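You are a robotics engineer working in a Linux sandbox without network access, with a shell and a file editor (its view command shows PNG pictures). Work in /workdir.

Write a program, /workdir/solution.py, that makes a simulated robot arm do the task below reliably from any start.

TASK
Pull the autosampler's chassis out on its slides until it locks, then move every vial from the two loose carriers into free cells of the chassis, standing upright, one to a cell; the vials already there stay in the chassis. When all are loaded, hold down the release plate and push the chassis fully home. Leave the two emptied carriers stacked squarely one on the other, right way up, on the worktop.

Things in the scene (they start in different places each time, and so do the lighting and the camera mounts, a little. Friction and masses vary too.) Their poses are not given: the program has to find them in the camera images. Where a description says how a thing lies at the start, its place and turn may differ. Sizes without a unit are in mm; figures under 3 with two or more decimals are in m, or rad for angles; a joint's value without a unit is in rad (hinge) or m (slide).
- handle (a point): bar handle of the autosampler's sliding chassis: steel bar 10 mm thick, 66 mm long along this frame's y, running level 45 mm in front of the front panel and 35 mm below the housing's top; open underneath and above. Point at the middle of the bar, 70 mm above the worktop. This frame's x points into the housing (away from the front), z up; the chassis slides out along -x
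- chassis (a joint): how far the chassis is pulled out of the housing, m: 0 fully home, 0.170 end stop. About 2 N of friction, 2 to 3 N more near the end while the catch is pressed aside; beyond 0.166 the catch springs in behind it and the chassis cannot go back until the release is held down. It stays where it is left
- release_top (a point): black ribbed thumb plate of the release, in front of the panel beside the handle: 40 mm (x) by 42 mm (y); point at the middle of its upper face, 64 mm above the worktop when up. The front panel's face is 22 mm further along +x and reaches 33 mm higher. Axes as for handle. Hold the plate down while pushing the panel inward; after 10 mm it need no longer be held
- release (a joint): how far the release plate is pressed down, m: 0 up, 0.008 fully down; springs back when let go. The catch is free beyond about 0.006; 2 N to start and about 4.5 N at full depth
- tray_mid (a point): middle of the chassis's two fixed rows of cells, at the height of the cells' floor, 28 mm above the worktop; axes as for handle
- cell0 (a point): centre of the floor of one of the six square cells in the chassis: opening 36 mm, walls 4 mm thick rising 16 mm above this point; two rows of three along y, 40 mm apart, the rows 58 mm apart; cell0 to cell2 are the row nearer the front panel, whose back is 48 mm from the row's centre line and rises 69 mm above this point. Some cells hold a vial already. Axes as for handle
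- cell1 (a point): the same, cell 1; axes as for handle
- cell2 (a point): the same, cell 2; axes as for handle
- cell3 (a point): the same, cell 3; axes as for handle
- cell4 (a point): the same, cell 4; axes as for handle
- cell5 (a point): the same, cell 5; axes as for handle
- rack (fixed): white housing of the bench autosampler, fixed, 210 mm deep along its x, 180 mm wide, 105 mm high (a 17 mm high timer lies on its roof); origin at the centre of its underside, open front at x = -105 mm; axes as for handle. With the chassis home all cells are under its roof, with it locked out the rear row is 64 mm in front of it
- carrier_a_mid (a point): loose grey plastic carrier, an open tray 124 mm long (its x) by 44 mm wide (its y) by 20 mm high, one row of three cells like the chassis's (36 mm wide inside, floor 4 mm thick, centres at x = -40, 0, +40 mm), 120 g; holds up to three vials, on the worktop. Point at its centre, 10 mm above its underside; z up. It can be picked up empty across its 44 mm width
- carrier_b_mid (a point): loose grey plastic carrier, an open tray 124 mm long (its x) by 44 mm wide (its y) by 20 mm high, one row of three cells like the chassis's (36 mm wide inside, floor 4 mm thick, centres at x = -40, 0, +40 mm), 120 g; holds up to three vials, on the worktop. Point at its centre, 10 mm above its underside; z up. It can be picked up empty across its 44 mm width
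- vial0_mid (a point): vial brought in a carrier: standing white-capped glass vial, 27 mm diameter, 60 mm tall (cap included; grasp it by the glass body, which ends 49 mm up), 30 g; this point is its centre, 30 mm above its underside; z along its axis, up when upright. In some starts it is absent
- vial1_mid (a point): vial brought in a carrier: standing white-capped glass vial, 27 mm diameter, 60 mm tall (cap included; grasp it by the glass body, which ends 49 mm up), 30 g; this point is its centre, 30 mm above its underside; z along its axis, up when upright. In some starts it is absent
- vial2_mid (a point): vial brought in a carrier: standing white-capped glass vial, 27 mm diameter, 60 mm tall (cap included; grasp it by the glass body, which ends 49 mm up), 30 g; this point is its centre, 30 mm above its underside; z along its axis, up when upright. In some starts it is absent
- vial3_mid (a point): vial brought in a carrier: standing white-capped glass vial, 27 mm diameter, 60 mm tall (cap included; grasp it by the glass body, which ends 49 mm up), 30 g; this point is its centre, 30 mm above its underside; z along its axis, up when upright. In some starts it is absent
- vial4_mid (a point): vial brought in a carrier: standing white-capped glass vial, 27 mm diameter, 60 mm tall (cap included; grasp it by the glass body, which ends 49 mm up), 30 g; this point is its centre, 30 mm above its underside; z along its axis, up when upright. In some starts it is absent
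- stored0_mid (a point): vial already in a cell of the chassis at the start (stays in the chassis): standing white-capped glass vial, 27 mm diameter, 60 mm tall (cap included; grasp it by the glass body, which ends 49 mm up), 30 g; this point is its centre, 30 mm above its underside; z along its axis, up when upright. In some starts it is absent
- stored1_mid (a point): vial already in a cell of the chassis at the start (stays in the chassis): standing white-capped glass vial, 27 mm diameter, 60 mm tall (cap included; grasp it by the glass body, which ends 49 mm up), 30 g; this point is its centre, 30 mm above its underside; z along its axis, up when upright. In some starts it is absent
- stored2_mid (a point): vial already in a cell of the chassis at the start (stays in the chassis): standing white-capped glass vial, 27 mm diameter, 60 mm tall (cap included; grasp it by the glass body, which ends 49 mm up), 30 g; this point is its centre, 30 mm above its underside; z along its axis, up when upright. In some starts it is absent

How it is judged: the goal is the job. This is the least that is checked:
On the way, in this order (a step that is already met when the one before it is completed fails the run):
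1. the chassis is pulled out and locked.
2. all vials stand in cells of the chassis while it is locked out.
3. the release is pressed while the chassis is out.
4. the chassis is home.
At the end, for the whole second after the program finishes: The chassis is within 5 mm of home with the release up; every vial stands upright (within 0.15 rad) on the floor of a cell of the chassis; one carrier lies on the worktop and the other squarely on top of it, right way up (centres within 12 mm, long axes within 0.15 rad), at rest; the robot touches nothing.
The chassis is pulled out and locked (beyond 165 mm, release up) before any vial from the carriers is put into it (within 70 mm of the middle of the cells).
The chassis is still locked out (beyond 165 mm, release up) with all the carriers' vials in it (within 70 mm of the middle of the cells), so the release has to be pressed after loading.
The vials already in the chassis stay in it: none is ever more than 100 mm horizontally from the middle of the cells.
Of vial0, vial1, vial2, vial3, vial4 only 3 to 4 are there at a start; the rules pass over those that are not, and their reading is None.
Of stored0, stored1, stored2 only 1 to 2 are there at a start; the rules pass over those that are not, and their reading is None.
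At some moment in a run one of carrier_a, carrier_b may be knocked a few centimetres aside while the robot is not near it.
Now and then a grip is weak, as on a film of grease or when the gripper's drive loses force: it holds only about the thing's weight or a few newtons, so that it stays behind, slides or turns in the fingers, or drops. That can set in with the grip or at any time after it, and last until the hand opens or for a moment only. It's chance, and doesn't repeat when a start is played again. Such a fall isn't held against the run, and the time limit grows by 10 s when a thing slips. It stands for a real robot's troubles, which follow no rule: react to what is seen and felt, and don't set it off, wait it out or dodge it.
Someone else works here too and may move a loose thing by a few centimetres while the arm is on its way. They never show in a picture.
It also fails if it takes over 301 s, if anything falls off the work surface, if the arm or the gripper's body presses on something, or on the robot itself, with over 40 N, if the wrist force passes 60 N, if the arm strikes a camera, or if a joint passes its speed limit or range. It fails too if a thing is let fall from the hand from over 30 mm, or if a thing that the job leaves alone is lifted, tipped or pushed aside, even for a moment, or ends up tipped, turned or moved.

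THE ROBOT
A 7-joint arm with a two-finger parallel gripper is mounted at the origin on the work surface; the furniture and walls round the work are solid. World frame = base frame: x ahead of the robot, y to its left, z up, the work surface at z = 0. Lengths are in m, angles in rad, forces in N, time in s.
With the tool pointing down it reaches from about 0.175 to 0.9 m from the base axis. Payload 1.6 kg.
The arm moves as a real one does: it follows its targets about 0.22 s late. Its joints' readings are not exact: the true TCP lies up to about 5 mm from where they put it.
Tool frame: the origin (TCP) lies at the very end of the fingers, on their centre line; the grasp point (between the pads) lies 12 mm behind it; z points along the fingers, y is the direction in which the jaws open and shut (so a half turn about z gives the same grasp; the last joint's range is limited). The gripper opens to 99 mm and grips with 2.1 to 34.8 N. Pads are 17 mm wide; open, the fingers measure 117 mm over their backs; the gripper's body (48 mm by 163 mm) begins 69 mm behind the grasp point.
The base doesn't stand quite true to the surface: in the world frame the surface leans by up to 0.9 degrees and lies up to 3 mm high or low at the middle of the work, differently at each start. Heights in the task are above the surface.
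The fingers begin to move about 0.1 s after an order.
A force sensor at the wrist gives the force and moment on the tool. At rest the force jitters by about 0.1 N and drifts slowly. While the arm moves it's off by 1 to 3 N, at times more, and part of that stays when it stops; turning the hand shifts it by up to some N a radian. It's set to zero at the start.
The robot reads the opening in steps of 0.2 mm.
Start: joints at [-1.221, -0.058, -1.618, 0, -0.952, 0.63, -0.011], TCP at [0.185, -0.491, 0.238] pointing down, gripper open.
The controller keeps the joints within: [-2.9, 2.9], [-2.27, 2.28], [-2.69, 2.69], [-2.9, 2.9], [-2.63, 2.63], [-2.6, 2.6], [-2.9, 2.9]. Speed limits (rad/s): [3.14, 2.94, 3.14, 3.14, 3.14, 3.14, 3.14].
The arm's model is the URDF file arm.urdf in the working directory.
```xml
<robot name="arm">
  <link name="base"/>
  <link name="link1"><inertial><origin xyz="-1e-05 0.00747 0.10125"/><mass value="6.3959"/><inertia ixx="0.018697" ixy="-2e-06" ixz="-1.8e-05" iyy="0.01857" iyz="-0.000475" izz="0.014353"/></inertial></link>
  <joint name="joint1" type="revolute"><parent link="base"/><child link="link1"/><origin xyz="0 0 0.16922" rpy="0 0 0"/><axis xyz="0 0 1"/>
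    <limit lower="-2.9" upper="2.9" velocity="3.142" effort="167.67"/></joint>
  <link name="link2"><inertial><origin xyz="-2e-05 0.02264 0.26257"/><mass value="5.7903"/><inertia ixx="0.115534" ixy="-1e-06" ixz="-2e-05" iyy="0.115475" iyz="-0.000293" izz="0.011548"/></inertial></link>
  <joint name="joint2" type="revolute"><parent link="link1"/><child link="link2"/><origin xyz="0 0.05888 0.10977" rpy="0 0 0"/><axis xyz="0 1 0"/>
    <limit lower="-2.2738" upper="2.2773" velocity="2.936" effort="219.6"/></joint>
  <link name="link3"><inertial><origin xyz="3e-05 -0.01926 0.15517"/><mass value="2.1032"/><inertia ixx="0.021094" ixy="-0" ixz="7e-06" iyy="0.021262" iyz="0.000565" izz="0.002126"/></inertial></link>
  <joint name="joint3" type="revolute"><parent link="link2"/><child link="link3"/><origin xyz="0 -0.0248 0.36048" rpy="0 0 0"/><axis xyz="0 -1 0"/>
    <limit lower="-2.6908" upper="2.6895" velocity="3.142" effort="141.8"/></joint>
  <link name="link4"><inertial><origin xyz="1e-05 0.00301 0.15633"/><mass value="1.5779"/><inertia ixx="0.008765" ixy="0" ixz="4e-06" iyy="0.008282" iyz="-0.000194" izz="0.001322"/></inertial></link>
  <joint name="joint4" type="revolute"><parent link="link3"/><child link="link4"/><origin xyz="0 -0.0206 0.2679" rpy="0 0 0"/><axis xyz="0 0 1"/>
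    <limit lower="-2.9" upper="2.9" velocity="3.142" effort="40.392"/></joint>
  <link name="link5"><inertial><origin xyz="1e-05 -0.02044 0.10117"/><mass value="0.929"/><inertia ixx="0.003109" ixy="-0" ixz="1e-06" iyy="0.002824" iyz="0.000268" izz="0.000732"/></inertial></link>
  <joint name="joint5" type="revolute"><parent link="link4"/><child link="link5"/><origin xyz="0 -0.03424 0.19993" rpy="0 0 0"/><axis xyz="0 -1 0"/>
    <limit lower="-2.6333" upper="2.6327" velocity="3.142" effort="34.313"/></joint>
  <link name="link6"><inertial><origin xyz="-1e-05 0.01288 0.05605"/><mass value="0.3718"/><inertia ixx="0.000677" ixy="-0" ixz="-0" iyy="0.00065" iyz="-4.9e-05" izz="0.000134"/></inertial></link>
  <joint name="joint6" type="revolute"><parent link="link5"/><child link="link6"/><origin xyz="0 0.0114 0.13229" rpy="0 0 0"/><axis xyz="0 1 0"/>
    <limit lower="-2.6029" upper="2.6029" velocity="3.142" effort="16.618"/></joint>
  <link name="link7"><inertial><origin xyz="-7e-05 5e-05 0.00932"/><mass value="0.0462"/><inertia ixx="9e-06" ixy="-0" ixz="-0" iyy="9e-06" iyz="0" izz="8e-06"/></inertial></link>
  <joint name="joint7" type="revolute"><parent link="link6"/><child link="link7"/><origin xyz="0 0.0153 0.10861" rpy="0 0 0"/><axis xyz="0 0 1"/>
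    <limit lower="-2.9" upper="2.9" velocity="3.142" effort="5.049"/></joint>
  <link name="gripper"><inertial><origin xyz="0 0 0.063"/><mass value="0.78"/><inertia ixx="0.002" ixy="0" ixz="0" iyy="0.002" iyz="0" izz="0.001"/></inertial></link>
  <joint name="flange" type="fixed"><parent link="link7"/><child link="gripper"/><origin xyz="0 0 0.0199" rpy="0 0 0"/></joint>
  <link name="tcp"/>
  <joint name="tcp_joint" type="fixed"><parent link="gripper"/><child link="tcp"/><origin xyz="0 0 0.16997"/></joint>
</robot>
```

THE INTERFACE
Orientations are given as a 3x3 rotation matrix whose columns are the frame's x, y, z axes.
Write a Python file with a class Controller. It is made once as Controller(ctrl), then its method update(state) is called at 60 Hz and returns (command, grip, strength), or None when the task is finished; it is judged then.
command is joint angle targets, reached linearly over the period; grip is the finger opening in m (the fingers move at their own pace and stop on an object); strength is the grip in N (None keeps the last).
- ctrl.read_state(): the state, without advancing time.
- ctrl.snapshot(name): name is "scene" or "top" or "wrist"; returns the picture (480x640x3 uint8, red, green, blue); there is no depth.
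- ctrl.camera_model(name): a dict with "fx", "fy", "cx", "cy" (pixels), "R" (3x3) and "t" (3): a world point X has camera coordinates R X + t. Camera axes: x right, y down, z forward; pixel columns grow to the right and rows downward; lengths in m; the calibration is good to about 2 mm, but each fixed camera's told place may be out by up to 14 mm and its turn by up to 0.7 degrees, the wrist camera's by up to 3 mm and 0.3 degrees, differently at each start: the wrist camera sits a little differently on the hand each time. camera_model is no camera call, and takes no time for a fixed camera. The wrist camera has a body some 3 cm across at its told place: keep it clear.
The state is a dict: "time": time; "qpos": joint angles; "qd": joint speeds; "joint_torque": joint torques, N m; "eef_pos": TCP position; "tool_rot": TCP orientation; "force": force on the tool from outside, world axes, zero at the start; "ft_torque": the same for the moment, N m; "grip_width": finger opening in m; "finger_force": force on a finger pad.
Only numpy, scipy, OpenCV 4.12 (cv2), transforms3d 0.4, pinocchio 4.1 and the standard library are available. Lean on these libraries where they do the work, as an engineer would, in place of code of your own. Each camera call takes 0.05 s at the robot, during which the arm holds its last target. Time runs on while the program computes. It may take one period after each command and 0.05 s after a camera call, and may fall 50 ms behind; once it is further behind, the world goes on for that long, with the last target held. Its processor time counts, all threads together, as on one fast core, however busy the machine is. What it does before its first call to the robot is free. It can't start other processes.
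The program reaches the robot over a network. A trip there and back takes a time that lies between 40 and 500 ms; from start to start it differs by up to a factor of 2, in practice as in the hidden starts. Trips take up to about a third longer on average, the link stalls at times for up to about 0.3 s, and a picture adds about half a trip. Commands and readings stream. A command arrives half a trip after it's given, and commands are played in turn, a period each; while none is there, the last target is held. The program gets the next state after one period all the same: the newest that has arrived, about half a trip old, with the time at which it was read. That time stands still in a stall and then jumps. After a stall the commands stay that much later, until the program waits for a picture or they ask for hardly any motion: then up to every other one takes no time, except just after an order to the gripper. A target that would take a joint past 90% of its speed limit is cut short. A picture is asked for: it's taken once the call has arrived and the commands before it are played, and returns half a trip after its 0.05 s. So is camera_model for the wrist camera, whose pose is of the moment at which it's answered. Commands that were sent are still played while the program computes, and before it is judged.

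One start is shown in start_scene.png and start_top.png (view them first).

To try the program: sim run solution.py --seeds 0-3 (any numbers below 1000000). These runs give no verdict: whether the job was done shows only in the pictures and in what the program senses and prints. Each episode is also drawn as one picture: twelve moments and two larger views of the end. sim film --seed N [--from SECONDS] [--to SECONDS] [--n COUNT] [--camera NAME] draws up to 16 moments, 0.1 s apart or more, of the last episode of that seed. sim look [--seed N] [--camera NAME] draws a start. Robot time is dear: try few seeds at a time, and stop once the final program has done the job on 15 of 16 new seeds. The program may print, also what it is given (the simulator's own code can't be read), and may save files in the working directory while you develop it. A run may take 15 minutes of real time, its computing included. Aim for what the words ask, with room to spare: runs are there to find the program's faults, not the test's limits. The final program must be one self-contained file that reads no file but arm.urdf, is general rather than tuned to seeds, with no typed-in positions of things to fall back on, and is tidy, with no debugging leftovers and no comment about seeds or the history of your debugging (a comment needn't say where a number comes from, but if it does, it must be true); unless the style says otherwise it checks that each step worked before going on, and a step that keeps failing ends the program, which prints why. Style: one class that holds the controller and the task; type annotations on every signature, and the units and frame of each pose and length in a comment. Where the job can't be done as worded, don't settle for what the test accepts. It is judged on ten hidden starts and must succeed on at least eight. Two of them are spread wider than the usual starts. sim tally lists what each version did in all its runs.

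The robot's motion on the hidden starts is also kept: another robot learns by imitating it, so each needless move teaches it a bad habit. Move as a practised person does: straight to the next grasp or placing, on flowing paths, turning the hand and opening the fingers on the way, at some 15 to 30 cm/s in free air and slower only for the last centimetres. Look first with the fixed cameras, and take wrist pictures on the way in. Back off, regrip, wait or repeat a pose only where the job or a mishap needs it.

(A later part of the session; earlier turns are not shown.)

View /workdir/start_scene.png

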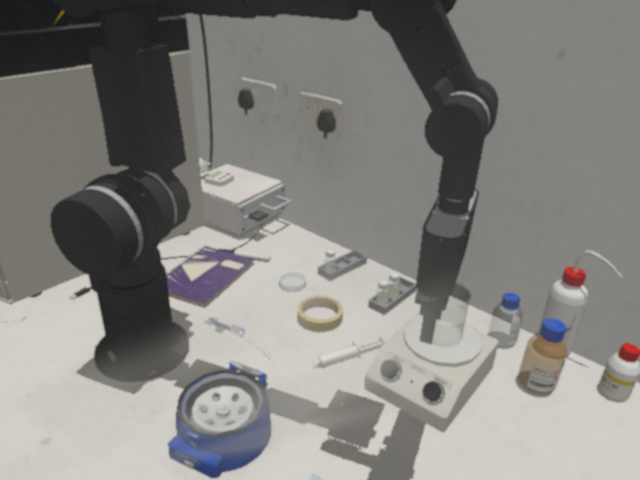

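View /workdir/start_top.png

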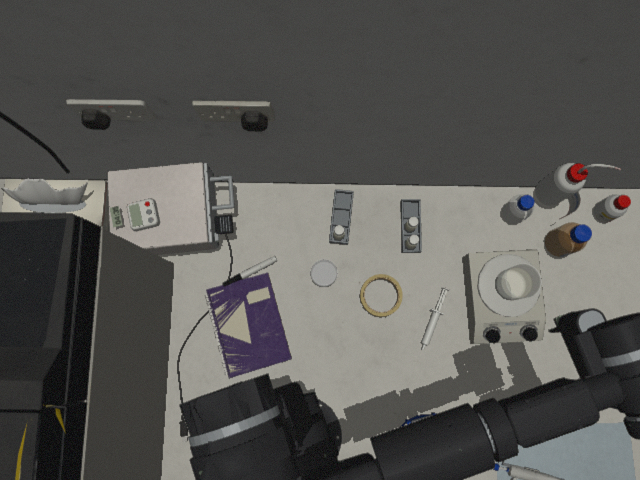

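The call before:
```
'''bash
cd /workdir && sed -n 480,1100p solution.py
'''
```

```text
    def press_release(self, rest: Array) -> Steps:
        """Press the plate under the fingertips to the end of its stroke; rest is the idle force (N)."""
        free = 0.0      # m: the deepest advance at which the fingers touched nothing

        def lead(at: float) -> float:
            nonlocal free
            if self.state["finger_force"] < 0.25 and self.push_on_tool(DOWN, rest) < 2.0:
                free = at
            return max(free + RELEASE_STROKE + 0.001, at + 0.0015)

        start = self.hand[2]
        bottomed = yield from self.feel(DOWN, 0.020, lead, lambda: self.push_on_tool(DOWN, rest) > 6.5)
        z = self.state["eef_pos"][2]
        yield from self.move((self.at_height(self.hand, z), SLOW))
        return bottomed and start - z > 0.007

    def stack_carriers(self) -> Steps:
        """Put the first carrier on the second and see that it lies squarely there."""
        for _ in range(TRIES + 1):
            view = yield from self.see_carrier(0, 0.060)
            upper, lower = self.carriers
            if not self.overlap(upper, lower):
                if np.linalg.norm((upper - lower)[:2]) < 0.14 and (seen := self.locate_carrier(view, 1)) is not None:
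                    lower = self.carriers[1] = seen
            elif (np.linalg.norm((upper - lower)[:2]) < 0.006 and abs(self.heading(upper[3] - lower[3])) < 0.08
                  and upper[2] - lower[2] > 0.012):
                return
            aside, width = self.carrier_grip(upper, lower)
            self.opening = width + 0.016
            grasp = self.grasp_pose(self.point(upper, (0, aside, CARRIER_GRASP + abs(aside) / 10)), self.heading(upper[3]))
            if (yield from self.take(grasp, 0.035, 14.0, width)):
                yield from self.set_on_lower(upper[:3] - grasp[:3], width)
            yield from self.let_go(width + 0.014)
            self.leave_upward(0.07)
        raise RuntimeError("the carriers do not stay stacked")

    def carrier_grip(self, carrier: Array, other: Array) -> tuple[float, float]:
        """Where to grip a carrier (y in m, carrier frame) and the width gripped (m): across the whole
        of it, or by the far wall if the other carrier leaves no room for a finger."""
        for side in (-1, 1):
            finger = self.point(carrier, (0.0, side * 0.034, 0.0))
            beyond = np.abs((finger - other[:3]) @ self.turn(other[3]))[:2] - CARRIER_SIZE[:2] / 2
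            if beyond.max() < 0.010 and carrier[2] - other[2] < 0.012:
                return -side * 0.020, 0.004
        return 0.0, CARRIER_SIZE[1]

    def set_on_lower(self, underside: Array, width: float) -> Steps:
        """Carry the held carrier onto the other. Its underside's centre is this far (m, world axes)
        from the TCP, and the jaws are width (m) apart."""
        def lost() -> bool:
            return self.state["grip_width"] < width - 0.003

        underside = underside @ self.turn(self.hand[3])
        for aside, height in ((0.075, 0.090), (0.120, 0.120), (0.120, 0.170)):
            beside = self.over_carrier(self.carriers[1], height)
            across = self.turn(beside[3])[:, 1]
            beside = self.shifted(beside, across * np.copysign(aside, (self.hand - beside)[:3] @ across))
            self.leave_upward(0.085)
            if (yield from self.move((beside, FAST), stop=lost)):
                view = yield from self.look()
            if lost():
                print("The carrier did not come along.")
                return
            held = np.r_[view.tcp + self.turn(self.hand[3]) @ underside, self.hand[3]]
            seen, match = self.fit(view, self.carrier_edges, held, 0.012, 0.03, rise=False)
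            self.carriers[0] = held = seen if match > 0.4 else held
            self.hide(view, self.point(held, self.box(CARRIER_SIZE + (0.003, 0.003, 0.0))))
            if (lower := self.locate_carrier(view, 1)) is not None:
                break
        else:
            raise RuntimeError("the wrist camera does not find the lower carrier")
        swing = self.heading(lower[3] - held[3])
        self.carriers = [lower + (0, 0, CARRIER_SIZE[2], 0), lower]
        goal = np.r_[self.carriers[0][:3] + self.turn(swing) @ (view.tcp - held[:3]), self.hand[3] + swing, LEAN]
        rest = self.state["force"].copy()

        def touches() -> bool:
            return self.push_on_tool(DOWN, rest) > 4.0

        yield from self.move((self.shifted(goal, (0, 0, 0.050)), NEAR), (self.shifted(goal, (0, 0, 0.012)), NEAR), (goal, SLOW),
                             blend=0.02, stop=lambda: touches() or lost())
        yield from self.until(lambda: self.lag() < 0.002 or touches(), 1.5)

    # ---------------------------------------------------------------- motion

    @staticmethod
    def turn(yaw: float) -> Array:
        """Rotation by yaw (rad) about the vertical."""
        return pin.rpy.rpyToMatrix(0.0, 0.0, float(yaw))

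    def point(self, pose: Array, local: Sequence[float]) -> Array:
        """World position (m) of a point given in the frame (m) of the thing at pose."""
        return pose[:3] + np.asarray(local) @ self.turn(pose[3]).T

    def local(self, pose: Array, points: Array) -> Array:
        """World points (m) in the frame of the thing at pose."""
        return (points - pose[:3]) @ self.turn(pose[3])

    @staticmethod
    def box_gap(points: Array, size: Sequence[float]) -> Array:
        """Distance (m), seen from above, of points (m) from a box of this size (m) about the origin."""
        beyond = np.abs(points[..., :2]) - np.asarray(size)[:2] / 2
        return np.linalg.norm(np.maximum(beyond, 0.0), axis=-1) + np.minimum(beyond.max(axis=-1), 0.0)

    def front_gap(self, points: Array) -> Array:
        """Distance (m), seen from above, of points (m, chassis frame) from the handle, the release
        plate and the chassis behind them."""
        return np.minimum(self.box_gap(points - (0.045, 0.027, 0.0), (0.100, 0.130)),
                          self.box_gap(points - (PANEL_FRONT + 0.2, TRAY_MID[1], 0.0), (0.4, 0.18)))

    def carrier_gap(self, a: Array, b: Array) -> float:
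        """Room (m) between carriers at these two poses."""
        outline = np.array([(x, y, 0.0) for x in (-0.5, 0.0, 0.5) for y in (-0.5, 0.5)]) * CARRIER_SIZE
        return min(self.box_gap(self.local(p, self.point(q, outline)), CARRIER_SIZE).min() for p, q in ((a, b), (b, a)))

    @staticmethod
    def tool_rotation(hand: Array) -> Array:
        """Tool axes in the world frame for a hand pose."""
        return pin.rpy.rpyToMatrix(0.0, float(np.pi - hand[4]), float(hand[3]))

    def grasp_pose(self, point: Array, yaw: float, lean: float = LEAN) -> Array:
        """Hand pose that puts the grasp point at point (m, world frame)."""
        hand = np.r_[point, yaw, lean]
        hand[:3] += PAD_DEPTH * self.tool_rotation(hand)[:, 2]
        return hand

    @staticmethod
    def at_height(hand: Array, z: float) -> Array:
        """The same hand pose with the TCP at z (m, world frame)."""
        return np.r_[hand[:2], z, hand[3:]]

    @staticmethod
    def shifted(hand: Array, by: Sequence[float]) -> Array:
        """The same hand pose moved by a vector (m, world frame)."""
        return hand + np.r_[by, 0.0, 0.0]

    def command(self, hand: Array) -> None:
        """Set the joint targets for a hand pose; the spare freedom draws joint 5 to WRIST_BEND."""
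        goal = pin.SE3(self.tool_rotation(hand), hand[:3].copy())
        q = self.joints.copy()
        bend = np.clip(0.02 * (WRIST_BEND - q[4]), -0.002, 0.002)
        for _ in range(2):
            jacobian = pin.computeFrameJacobian(self.model, self.data, q, self.tcp_frame, pin.LOCAL)
            pin.framesForwardKinematics(self.model, self.data, q)
            error = pin.log6(self.data.oMf[self.tcp_frame].actInv(goal)).vector
            q += np.linalg.lstsq(np.vstack([jacobian, np.eye(7)[4]]), np.r_[error, bend], rcond=1e-3)[0]
        if np.any(np.abs(q) > self.model.upperPositionLimit - 0.03) or np.abs(q - self.joints).max() > 0.045:
            raise RuntimeError("the arm cannot follow the path")
        self.joints, self.hand = q, hand.copy()

    def plan(self, legs: Sequence[Leg], blend: float) -> Array:
        """Hand poses, one per period, along the legs, the corners rounded over at most blend (m)."""
        scale = np.array([1.0, 1.0, 1.0, TURN_LENGTH, TURN_LENGTH])
        corners, speeds = [self.hand * scale], []
        for hand, speed in legs:
            if np.linalg.norm(hand * scale - corners[-1]) > 2e-4:
                corners.append(hand * scale)
                speeds.append(speed)
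        if not speeds:
            return np.empty((0, 5))
        u = np.linspace(0.0, 1.0, 41)[1:, None]
        path, limit = [corners[0][None]], [np.zeros(1)]
        for a, b, c, v_in, v_out in zip(corners, corners[1:], corners[2:], speeds, speeds[1:]):
            before, after = np.linalg.norm(b - a), np.linalg.norm(c - b)
            enter = b + (a - b) * min(blend / before, 0.49)
            leave = b + (c - b) * min(blend / after, 0.49)
            path += [path[-1][-1] * (1 - u) + enter * u, enter * (1 - u) ** 2 + 2 * b * u * (1 - u) + leave * u**2]
            limit += [np.full(40, v_in), v_in + (v_out - v_in) * u[:, 0]]
        path = np.vstack(path + [path[-1][-1] * (1 - u) + corners[-1] * u])
        limit = np.concatenate(limit + [np.full(40, speeds[-1])])
        step = np.linalg.norm(np.diff(path, axis=0), axis=1)
        heading = np.diff(path, axis=0) / step[:, None]
        curvature = np.linalg.norm(np.diff(heading, axis=0), axis=1) / (0.5 * (step[1:] + step[:-1]))
        limit[1:-1] = np.minimum(limit[1:-1], np.sqrt(ACCELERATION / (curvature + 1e-9)))
        limit[-1] = 0.0
        along = np.r_[0.0, np.cumsum(step)]
        speed = np.sqrt((limit**2 + 2 * ACCELERATION * np.abs(along[:, None] - along)).min(axis=1))
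        times = np.r_[0.0, np.cumsum(2 * step / (speed[1:] + speed[:-1]))]
        ticks = np.arange(PERIOD, times[-1] + PERIOD, PERIOD)
        return np.column_stack([np.interp(ticks, times, axis) for axis in path.T]) / scale

    def move(self, *legs: Leg, blend: float = 0.04, opening: float | None = None,
             stop: Callable[[], bool] = lambda: False) -> Steps:
        """Flow along the way out and the legs, setting the fingers to opening (m) on the way; returns
        False if stop() cut the move short."""
        path, self.way_out = self.plan([*self.way_out, *legs], blend), []
        for tick, hand in enumerate(path):
            if stop():
                return False
            if opening is not None and tick == 3 * len(path) // 4:
                self.opening = opening
            self.command(hand)
            yield
        return True

    def until(self, done: Callable[[], bool], timeout: float) -> Steps:
        """Hold the target until done(), at most for timeout (s); returns done()."""
        for _ in range(round(timeout / PERIOD)):
            if done():
                break
            yield
        return done()

    def arrive(self, within: float = 0.003) -> Steps:
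        """Let the lagging arm come within the given distance (m) of its target."""
        return (yield from self.until(lambda: self.lag() < within, 1.5))

    def lag(self) -> float:
        """Distance (m) from the measured TCP to its target."""
        return float(np.linalg.norm(self.state["eef_pos"] - self.hand[:3]))

    def feel(self, direction: Array, distance: float, lead: Callable[[float], float],
             done: Callable[[], bool]) -> Steps:
        """Advance along direction (unit, world frame) until done(), at most by distance (m).
        The target never passes lead(measured advance), both in m, so that a stiff contact stays
        light however late the readings come. Returns done()."""
        start, advance = self.hand.copy(), 0.0
        for _ in range(round(8.0 / PERIOD)):
            measured = float((self.state["eef_pos"] - start[:3]) @ direction)
            if done() or measured > distance - 0.001:
                break
            advance += np.clip(10.0 * (min(lead(measured), distance) - advance), 0.0, SLOW) * PERIOD
            self.command(self.shifted(start, advance * direction))
            yield
        return done()

    def close(self, strength: float, width: float) -> Steps:
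        """Close the jaws with strength (N); returns whether they hold something of that width (m)."""
        self.opening, self.strength = 0.0, strength
        yield from self.until(lambda: self.holds(width) or self.state["grip_width"] < width - 0.003, 1.5)
        return self.holds(width)

    def holds(self, width: float) -> bool:
        """Whether the jaws press on something of this width (m)."""
        return abs(self.state["grip_width"] - width) < 0.0025 and self.state["finger_force"] > 0.05

    def let_go(self, opening: float) -> Steps:
        """Open the jaws to opening (m) and wait until they are off the thing."""
        held = min(self.state["grip_width"], opening - 0.004)
        self.opening = opening
        yield from self.until(lambda: self.state["grip_width"] > held + 0.001, 1.5)

    # ---------------------------------------------------------------- pictures

    def make_view(self, picture: Array, camera: dict[str, Any], hidden: Array | None = None) -> View:
        """Prepare a picture for fitting: per channel and edge direction, the distance (pixels) to
        the nearest such edge. hidden marks the pixels that the hand covers."""
        logs = np.log(cv2.GaussianBlur(picture.astype(np.float32), (0, 0), 1.0) + 8.0)
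        luma = cv2.transform(logs, np.full((1, 3), 1 / 3))
        tint = cv2.GaussianBlur(logs[..., 2] - logs[..., 0], (0, 0), 0.8)
        maps = []
        for plane, gain in ((luma, 400.0), (tint, 1300.0)):
            dx, dy = (cv2.Sobel(plane, cv2.CV_32F, *order, scale=gain) for order in ((1, 0), (0, 1)))
            rows, columns = np.nonzero(cv2.Canny(dx.astype(np.int16), dy.astype(np.int16), 40, 80, L2gradient=True))
            normal = np.arctan2(dy[rows, columns], dx[rows, columns])
            for index in range(BINS):
                alike = np.abs(np.sin(normal - index * np.pi / BINS)) < np.sin(np.pi / BINS)
                blank = np.ones(luma.shape, np.uint8)
                blank[rows[alike], columns[alike]] = 0
                maps.append(cv2.distanceTransform(blank, cv2.DIST_L2, 3))
        rotation, shift = np.asarray(camera["R"]), np.asarray(camera["t"])
        matrix = np.array([[camera["fx"], 0, camera["cx"]], [0, camera["fy"], camera["cy"]], [0, 0, 1]])
        return View(luma=luma, tint=tint, distances=np.vstack(maps), focal=camera["fx"],
                    projection=matrix @ np.c_[rotation, shift], eye=-rotation.T @ shift,
                    hidden=np.zeros(luma.shape, np.uint8) if hidden is None else hidden)

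    @staticmethod
    def project(view: View, points: Array) -> Array:
        """Pixels of points (m, world frame)."""
        rays = points @ view.projection[:, :3].T + view.projection[:, 3]
< truncated lines 271-303 >
...gers."""
        picture = self.ctrl.snapshot("wrist")
        self.lens = self.ctrl.camera_model("wrist")
        state = self.ctrl.read_state()
        tool = pin.SE3(np.array(state["tool_rot"]), np.array(state["eef_pos"]))
        self.mount = tool.actInv(pin.SE3(np.array(self.lens["R"]), np.array(self.lens["t"])).inverse())
        view = self.make_view(picture, self.wrist_camera(pin.SE3.Identity()))
        edges = self.finger_edges(state["grip_width"])
        offset = np.zeros(3)    # m, tool frame
        for step, reach in ((0.001, 6.0), (0.0002, 2.0)):
            offsets = offset + step * (np.indices((9, 9, 9)).reshape(3, -1).T - 4)
            offset = offsets[np.argmin(self.misfit(view, edges, offsets, 0.0, reach))]
        self.mount.translation = self.mount.translation - offset

    # ---------------------------------------------------------------- shapes
    # Edges are rows of (point, direction, channel), in m in the thing's own frame.

    @staticmethod
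    def line(a: Sequence[float], b: Sequence[float], *channels: int, spacing: float = 0.005) -> Array:
        a, b = np.array(a), np.array(b)
        length = np.linalg.norm(b - a)
        count = max(2, round(length / spacing))
        return np.array([(*(a + (b - a) * (i + 0.5) / count), *(b - a) / length, channel)
                         for i in range(count) for channel in channels])

    @staticmethod
    def box(size: Array) -> Array:
        """Corners (m) of a box of this size (m) about the centre of its underside."""
        return (np.indices((2, 2, 2)).reshape(3, -1).T - (0.5, 0.5, 0.0)) * size

    def finger_edges(self, opening: float) -> Array:
        """Outline of the fingers as the wrist camera sees it (m, tool frame) at this opening (m)."""
        outline = [((-0.0082, 0.0032, 0.0), (-0.0082, 0.0057, 0.0)),
                   ((-0.0082, 0.0059, -0.001), (-0.0082, 0.0080, -0.036)),
                   ((-0.0120, 0.0087, -0.043), (-0.0117, 0.0102, -0.063)),
                   ((-0.0060, 0.0, -0.0003), (0.0076, 0.0, -0.0003)),
                   ((0.0076, 0.0, -0.001), (0.0080, 0.0, -0.040)),
                   ((-0.0225, 0.003, -0.077), (-0.0225, 0.014, -0.077))]
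        return np.vstack([self.line(*((np.array(ends) + (0, opening / 2, -0.0015)) * (1, side, 1)), LUMA,
                                    spacing=np.linalg.norm(np.subtract(*ends)) / 10)
                          for ends in outline for side in (-1, 1)])

    def row_edges(self, eye: Array, base: Array, half: Array) -> Array:
        """A row of three cells whose underside is centred on base, with half its outer size in x and y."""
        top, edges = base[2] + CARRIER_SIZE[2], []
        for axis in (0, 1):
            for side in (-1, 1):
                out = np.eye(2)[axis] * side
                facing = (eye - base)[:2] @ out > half[axis]
                for inset, z, channel in ((0.0, top, LUMA), (0.004, top, LUMA), (0.0, base[2] if facing else top, TINT)):
                    middle = base[:2] + out * (half - inset)
                    along = np.eye(2)[1 - axis] * (half - inset - 0.001)
                    edges.append(self.line((*middle - along, z), (*middle + along, z), channel,
                                           spacing=half[1 - axis] / 9))
        along = np.eye(2)[np.argmax(half)]
        for divider in (-0.022, -0.018, 0.018, 0.022):
            middle, across = base[:2] + divider * along, 0.016 * along[::-1]
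            edges.append(self.line((*middle - across, top), (*middle + across, top), LUMA, spacing=0.004))
        return np.vstack(edges)

    def carrier_edges(self, eye: Array) -> Array:
        return self.row_edges(eye, np.zeros(3), CARRIER_SIZE[:2] / 2)

    def front_edges(self, eye: Array) -> Array:
        """Handle, release plate and the top of the front panel."""
        z = HANDLE[2]
        edges = [self.line((-0.005, -0.033, z), (-0.005, 0.033, z), LUMA, TINT),
                 self.line((0.005, -0.027, z), (0.005, 0.027, z), LUMA, TINT)]
        edges += [self.line((0.006, y, z), (0.036, y, z), LUMA, TINT) for y in (-0.038, -0.028, 0.028, 0.038)]
        edges += [self.line((x, -0.060, 0.095), (x, 0.110, 0.095), LUMA, spacing=0.008) for x in (0.0455, 0.052)]
        for side in (-1, 1):
            edges += [self.line(RELEASE + (side * 0.020, -0.018, 0), RELEASE + (side * 0.020, 0.018, 0), LUMA, spacing=0.003),
                      self.line(RELEASE + (-0.017, side * 0.021, 0), RELEASE + (0.017, side * 0.021, 0), LUMA, spacing=0.003)]
        return np.vstack(edges)

    def open_edges(self, eye: Array) -> Array:
        """The two rows of cells and the front."""
        rows = [self.row_edges(eye, CELLS[i] - (0, 0, 0.004), CARRIER_SIZE[1::-1] / 2) for i in (1, 4)]
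        return np.vstack([*rows, self.front_edges(eye)])

    def closed_edges(self, eye: Array) -> Array:
        """The front with the chassis home, and the roof behind it."""
        front, z = HOUSING_FRONT, 0.104
        return np.vstack([self.front_edges(eye), self.line((front, -0.060, z), (front, 0.110, z), LUMA, spacing=0.008),
                          *(self.line((front + 0.005, y, z), (0.16, y, z), LUMA) for y in TRAY_MID[1] + (-0.09, 0.09))])

    @staticmethod
    def cap_edges(eye: Array) -> Array:
        """Rim of a vial's cap, about the middle of its top."""
        return np.array([(CAP_RADIUS * np.cos(a), CAP_RADIUS * np.sin(a), 0.0, -np.sin(a), np.cos(a), 0.0, LUMA)
                         for a in np.arange(40) * np.pi / 20])

    # ---------------------------------------------------------------- fitting

    def misfit(self, view: View, edges: Array, origins: Array, yaw: float, reach: float,
               unseen: float = 0.6) -> Array:
        """Mean distance of the edges from the picture's, as a share of reach (pixels), for the
        shape at each of origins (m, world frame); a hidden point counts as unseen."""
        turn = self.turn(yaw)
        points, middle = edges[:, :3] @ turn.T, origins.mean(axis=0)
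        du, dv = (self.project(view, points + middle + 0.001 * edges[:, 3:6] @ turn.T) - self.project(view, points + middle)).T
        layer = np.round(np.arctan2(du, -dv) * BINS / np.pi) % BINS + BINS * edges[:, 6]
        own = (points @ view.projection[:, :3].T + view.projection[:, 3]).astype(np.float32)
        shift = (origins @ view.projection[:, :3].T).astype(np.float32)
        depth = shift[:, 2:] + own[:, 2]
        u, v = (shift[:, :1] + own[:, 0]) / depth, (shift[:, 1:2] + own[:, 1]) / depth
        hidden = cv2.remap(view.hidden, u, v, cv2.INTER_NEAREST, borderValue=1)
        distance = cv2.remap(view.distances, u, v + (layer * len(view.luma)).astype(np.float32), cv2.INTER_LINEAR,
                             borderMode=cv2.BORDER_REPLICATE)
        return np.where(hidden, np.float32(unseen), np.minimum(distance / np.float32(reach), 1)).mean(axis=1)

    def fit(self, view: View, model: Model, guess: Array, span: float, swing: float,
            rise: bool = True) -> tuple[Array, float]:
        """Pose of a shape, sought within span (m) and swing (rad) of guess, its height too if rise.
        Also returns the share of its edges that the picture bears out."""
        pose = np.array(guess, float)
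        pixel = np.linalg.norm(view.eye - pose[:3]) / view.focal      # m per pixel
        # Per round: grid step (m), steps to either side, steps of twice the size up and down.
        coarse = max(0.003, 2 * pixel) if span > 0.01 else 0.0015
        rounds = ((coarse, int(np.ceil(span / coarse)), 0), (coarse / 3, 5, round(0.018 / coarse)), (0.0005, 2, 2), (0.00025, 2, 2))
        for level, (step, count, levels) in enumerate(rounds):
            edges = model(self.turn(pose[3]).T @ (view.eye - pose[:3]))
            centre, size = edges[:, :3].mean(axis=0), edges[:, :2].std(axis=0).max()
            pivot, turn_step = self.point(pose, centre), 0.6 * step / size
            turns = int(np.ceil(swing / turn_step)) if level == 0 else 2 * (swing > 0)
            sight = (view.eye - pivot) / (view.eye - pivot)[2]
            across = np.arange(-count, count + 1) * step
            lifts = np.arange(-levels, levels + 1) * 2 * step if rise else np.zeros(1)
            x, y, lift = (axis.reshape(-1, 1) for axis in np.meshgrid(across, across, lifts))
            pivots = pivot + x * (1, 0, 0) + y * (0, 1, 0) + lift * sight
            doubt = 0.01 * ((pivots[:, 2] - centre[2] - guess[2]) / 0.01) ** 2
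            yaws = pose[3] + np.arange(-turns, turns + 1) * turn_step
            sample = edges[::2] if level == 0 and len(edges) > 150 else edges
            cost = doubt + [self.misfit(view, sample, pivots - self.turn(yaw) @ centre, yaw, max(2.5, 1.5 * step / pixel))
                            for yaw in yaws]
            best_yaw, best = np.unravel_index(np.argmin(cost), cost.shape)
            pose = np.r_[pivots[best] - self.turn(yaws[best_yaw]) @ centre, yaws[best_yaw]]
        return pose, 1.0 - float(self.misfit(view, edges, pose[None, :3], pose[3], 3.0, unseen=0.8)[0])

    def dark_patches(self, view: View, size: Sequence[float], z: float, blue: float) -> list[Array]:
        """Poses of the best matches for a dark rectangle of this size (m) at height z (m, world
        frame) anywhere in front of the arm, the best first; blue weighs a bluish colour."""
        grain, corner = 0.004, np.array([0.25, -0.6])      # m per pixel; m, world frame
        to_world = np.array([[grain, 0, corner[0]], [0, grain, corner[1]], [0, 0, z], [0, 0, 1]])
        shade = blue * np.clip(view.tint - np.median(view.tint[::8, ::8]), -0.1, 0.12) - view.luma
        plan = cv2.warpPerspective(shade, view.projection @ to_world, (110, 300),
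                                   flags=cv2.INTER_LINEAR | cv2.WARP_INVERSE_MAP, borderMode=cv2.BORDER_REPLICATE)
        half, band = np.array(size) / 2, 0.010
        radius = int(np.ceil((np.linalg.norm(half) + band) / grain))
        grid = (np.indices((2 * radius + 1,) * 2)[::-1].transpose(1, 2, 0) - radius) * grain
        yaws, scores = np.arange(-np.pi / 2, np.pi / 2, 0.13), []
        for yaw in yaws:
            local = grid @ self.turn(yaw)[:2, :2]
            beyond = np.abs(local) - half
            sides = []
            for axis in (0, 1):
                for side in (-1, 1):
                    near = (beyond[..., 1 - axis] < 0) & (local[..., axis] * side > 0) & (np.abs(beyond[..., axis]) < band)
                    inner, outer = near & (beyond[..., axis] < 0), near & (beyond[..., axis] > 0)
                    sides.append(cv2.filter2D(plan, -1, (inner / inner.sum() - outer / outer.sum()).astype(np.float32)))
            scores.append(np.min(sides, axis=0))
        score, best_yaw = np.max(scores, axis=0), yaws[np.argmax(scores, axis=0)]
        found = []
        for _ in range(24):
            row, column = np.unravel_index(np.argmax(score), score.shape)
            found.append(np.r_[corner + grain * np.array([column, row]), 0.0, best_yaw[row, column]])
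            cv2.circle(score, (int(column), int(row)), round(0.04 / grain), -np.inf, -1)
        return found

    def find_chassis(self, view: View) -> Array:
        """Pose of the closed chassis in the top picture, found by its black release plate."""
        edges = self.closed_edges(view.eye)[::2]
        for plate in self.dark_patches(view, (0.040, 0.042), RELEASE[2], 0.0):
            poses = [np.r_[plate[:3] - self.turn(yaw) @ (RELEASE * (1, 1, 0)), yaw] for yaw in np.arange(0, 2 * np.pi, 0.08)]
            guess = min(poses, key=lambda pose: self.misfit(view, edges, pose[None, :3], pose[3], 5.0)[0])
            pose, match = self.fit(view, self.closed_edges, guess, 0.012, 0.1, rise=False)
            if match > 0.55:
                return pose
        raise RuntimeError("the autosampler is not in the top picture")

    def find_carriers(self, view: View) -> list[Array]:
        """Poses of the two carriers in the top picture."""
        fits, best = [], []
        for guess in self.dark_patches(view, CARRIER_SIZE[:2], CARRIER_SIZE[2], 3.0):
            if self.local(self.chassis, guess[:3])[0] > -0.06:      # not in front of the autosampler
                continue
            fits.append(self.fit(view, self.carrier_edges, guess, 0.016, 0.13, rise=False))
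            fits.sort(key=lambda fit: -fit[1])
            best = fits[:1] + [fit for fit in fits if not self.overlap(fit[0], fits[0][0])][:1]
            if len(best) == 2 and best[1][1] > 0.6:
                break
        if len(best) < 2 or best[1][1] < 0.42:
            raise RuntimeError("the two carriers are not in the top picture")
        return [pose for pose, _ in best]

    def overlap(self, a: Array, b: Array) -> bool:
        """Whether carriers at these two poses would take up much the same place."""
        return bool(np.all(np.abs((a - b)[:3] @ self.turn(b[3]))[:2] < 0.8 * CARRIER_SIZE[:2]))

    def vial_in(self, view: View, cell: Array) -> Array | None:
        """Underside (m, world frame) of the vial standing on this cell floor (m, world frame), if any."""
        cap, match = self.fit(view, self.cap_edges, np.r_[cell + (0, 0, VIAL_HEIGHT), 0.0], 0.006, 0.0, rise=False)
        return cap[:3] - (0, 0, VIAL_HEIGHT) if match > 0.47 else None

    def vials_in(self, view: View, carrier: Array) -> list[Array]:
        """Undersides (m, world frame) of the vials standing in the carrier at this pose."""
        return [vial for cell in self.point(carrier, CARRIER_CELLS) if (vial := self.vial_in(view, cell)) is not None]

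    def find_clutter(self, view: View) -> Array:
        """Points of the worktop (m, world frame), off the carriers, that show an edge or a strong colour."""
        points = np.array(list(product(np.arange(0.2, 0.7, 0.003), np.arange(-0.5, 0.3, 0.003), [0.01])))
        u, v = np.clip(self.project(view, points).round().astype(int), 0, np.subtract(view.luma.shape[::-1], 1)).T
        edge = view.distances.reshape(2, BINS, *view.luma.shape)[LUMA][:, v, u].min(axis=0) < 0.5
        colour = np.abs(view.tint[v, u] - np.median(view.tint[v, u])) > 0.2
        off = np.all([self.box_gap(self.local(pose, points), CARRIER_SIZE) > 0.015 for pose in self.carriers], axis=0)
        return np.vstack([points[edge & off], points[colour & off]])

    def maybe_filled(self, view: View, carrier: Array) -> Array:
        """Per cell of the carrier at this pose: False if the top picture shows neither the
        brightness of a cap nor its rim."""
        caps = self.point(carrier, CARRIER_CELLS + (0, 0, VIAL_HEIGHT))
        around = self.point(carrier, list(product((-0.04, 0.0, 0.04), (-0.04, 0.04), (0.0,))))
        u, v = self.project(view, np.vstack([caps, around])).round().astype(int).T
        luma = view.luma[v, u]
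        rim = np.array([self.fit(view, self.cap_edges, np.r_[cap, 0.0], 0.004, 0.0, rise=False)[1] for cap in caps])
        return (luma[:3] > luma[3:].min() - 0.2) | (rim > 0.46)
```

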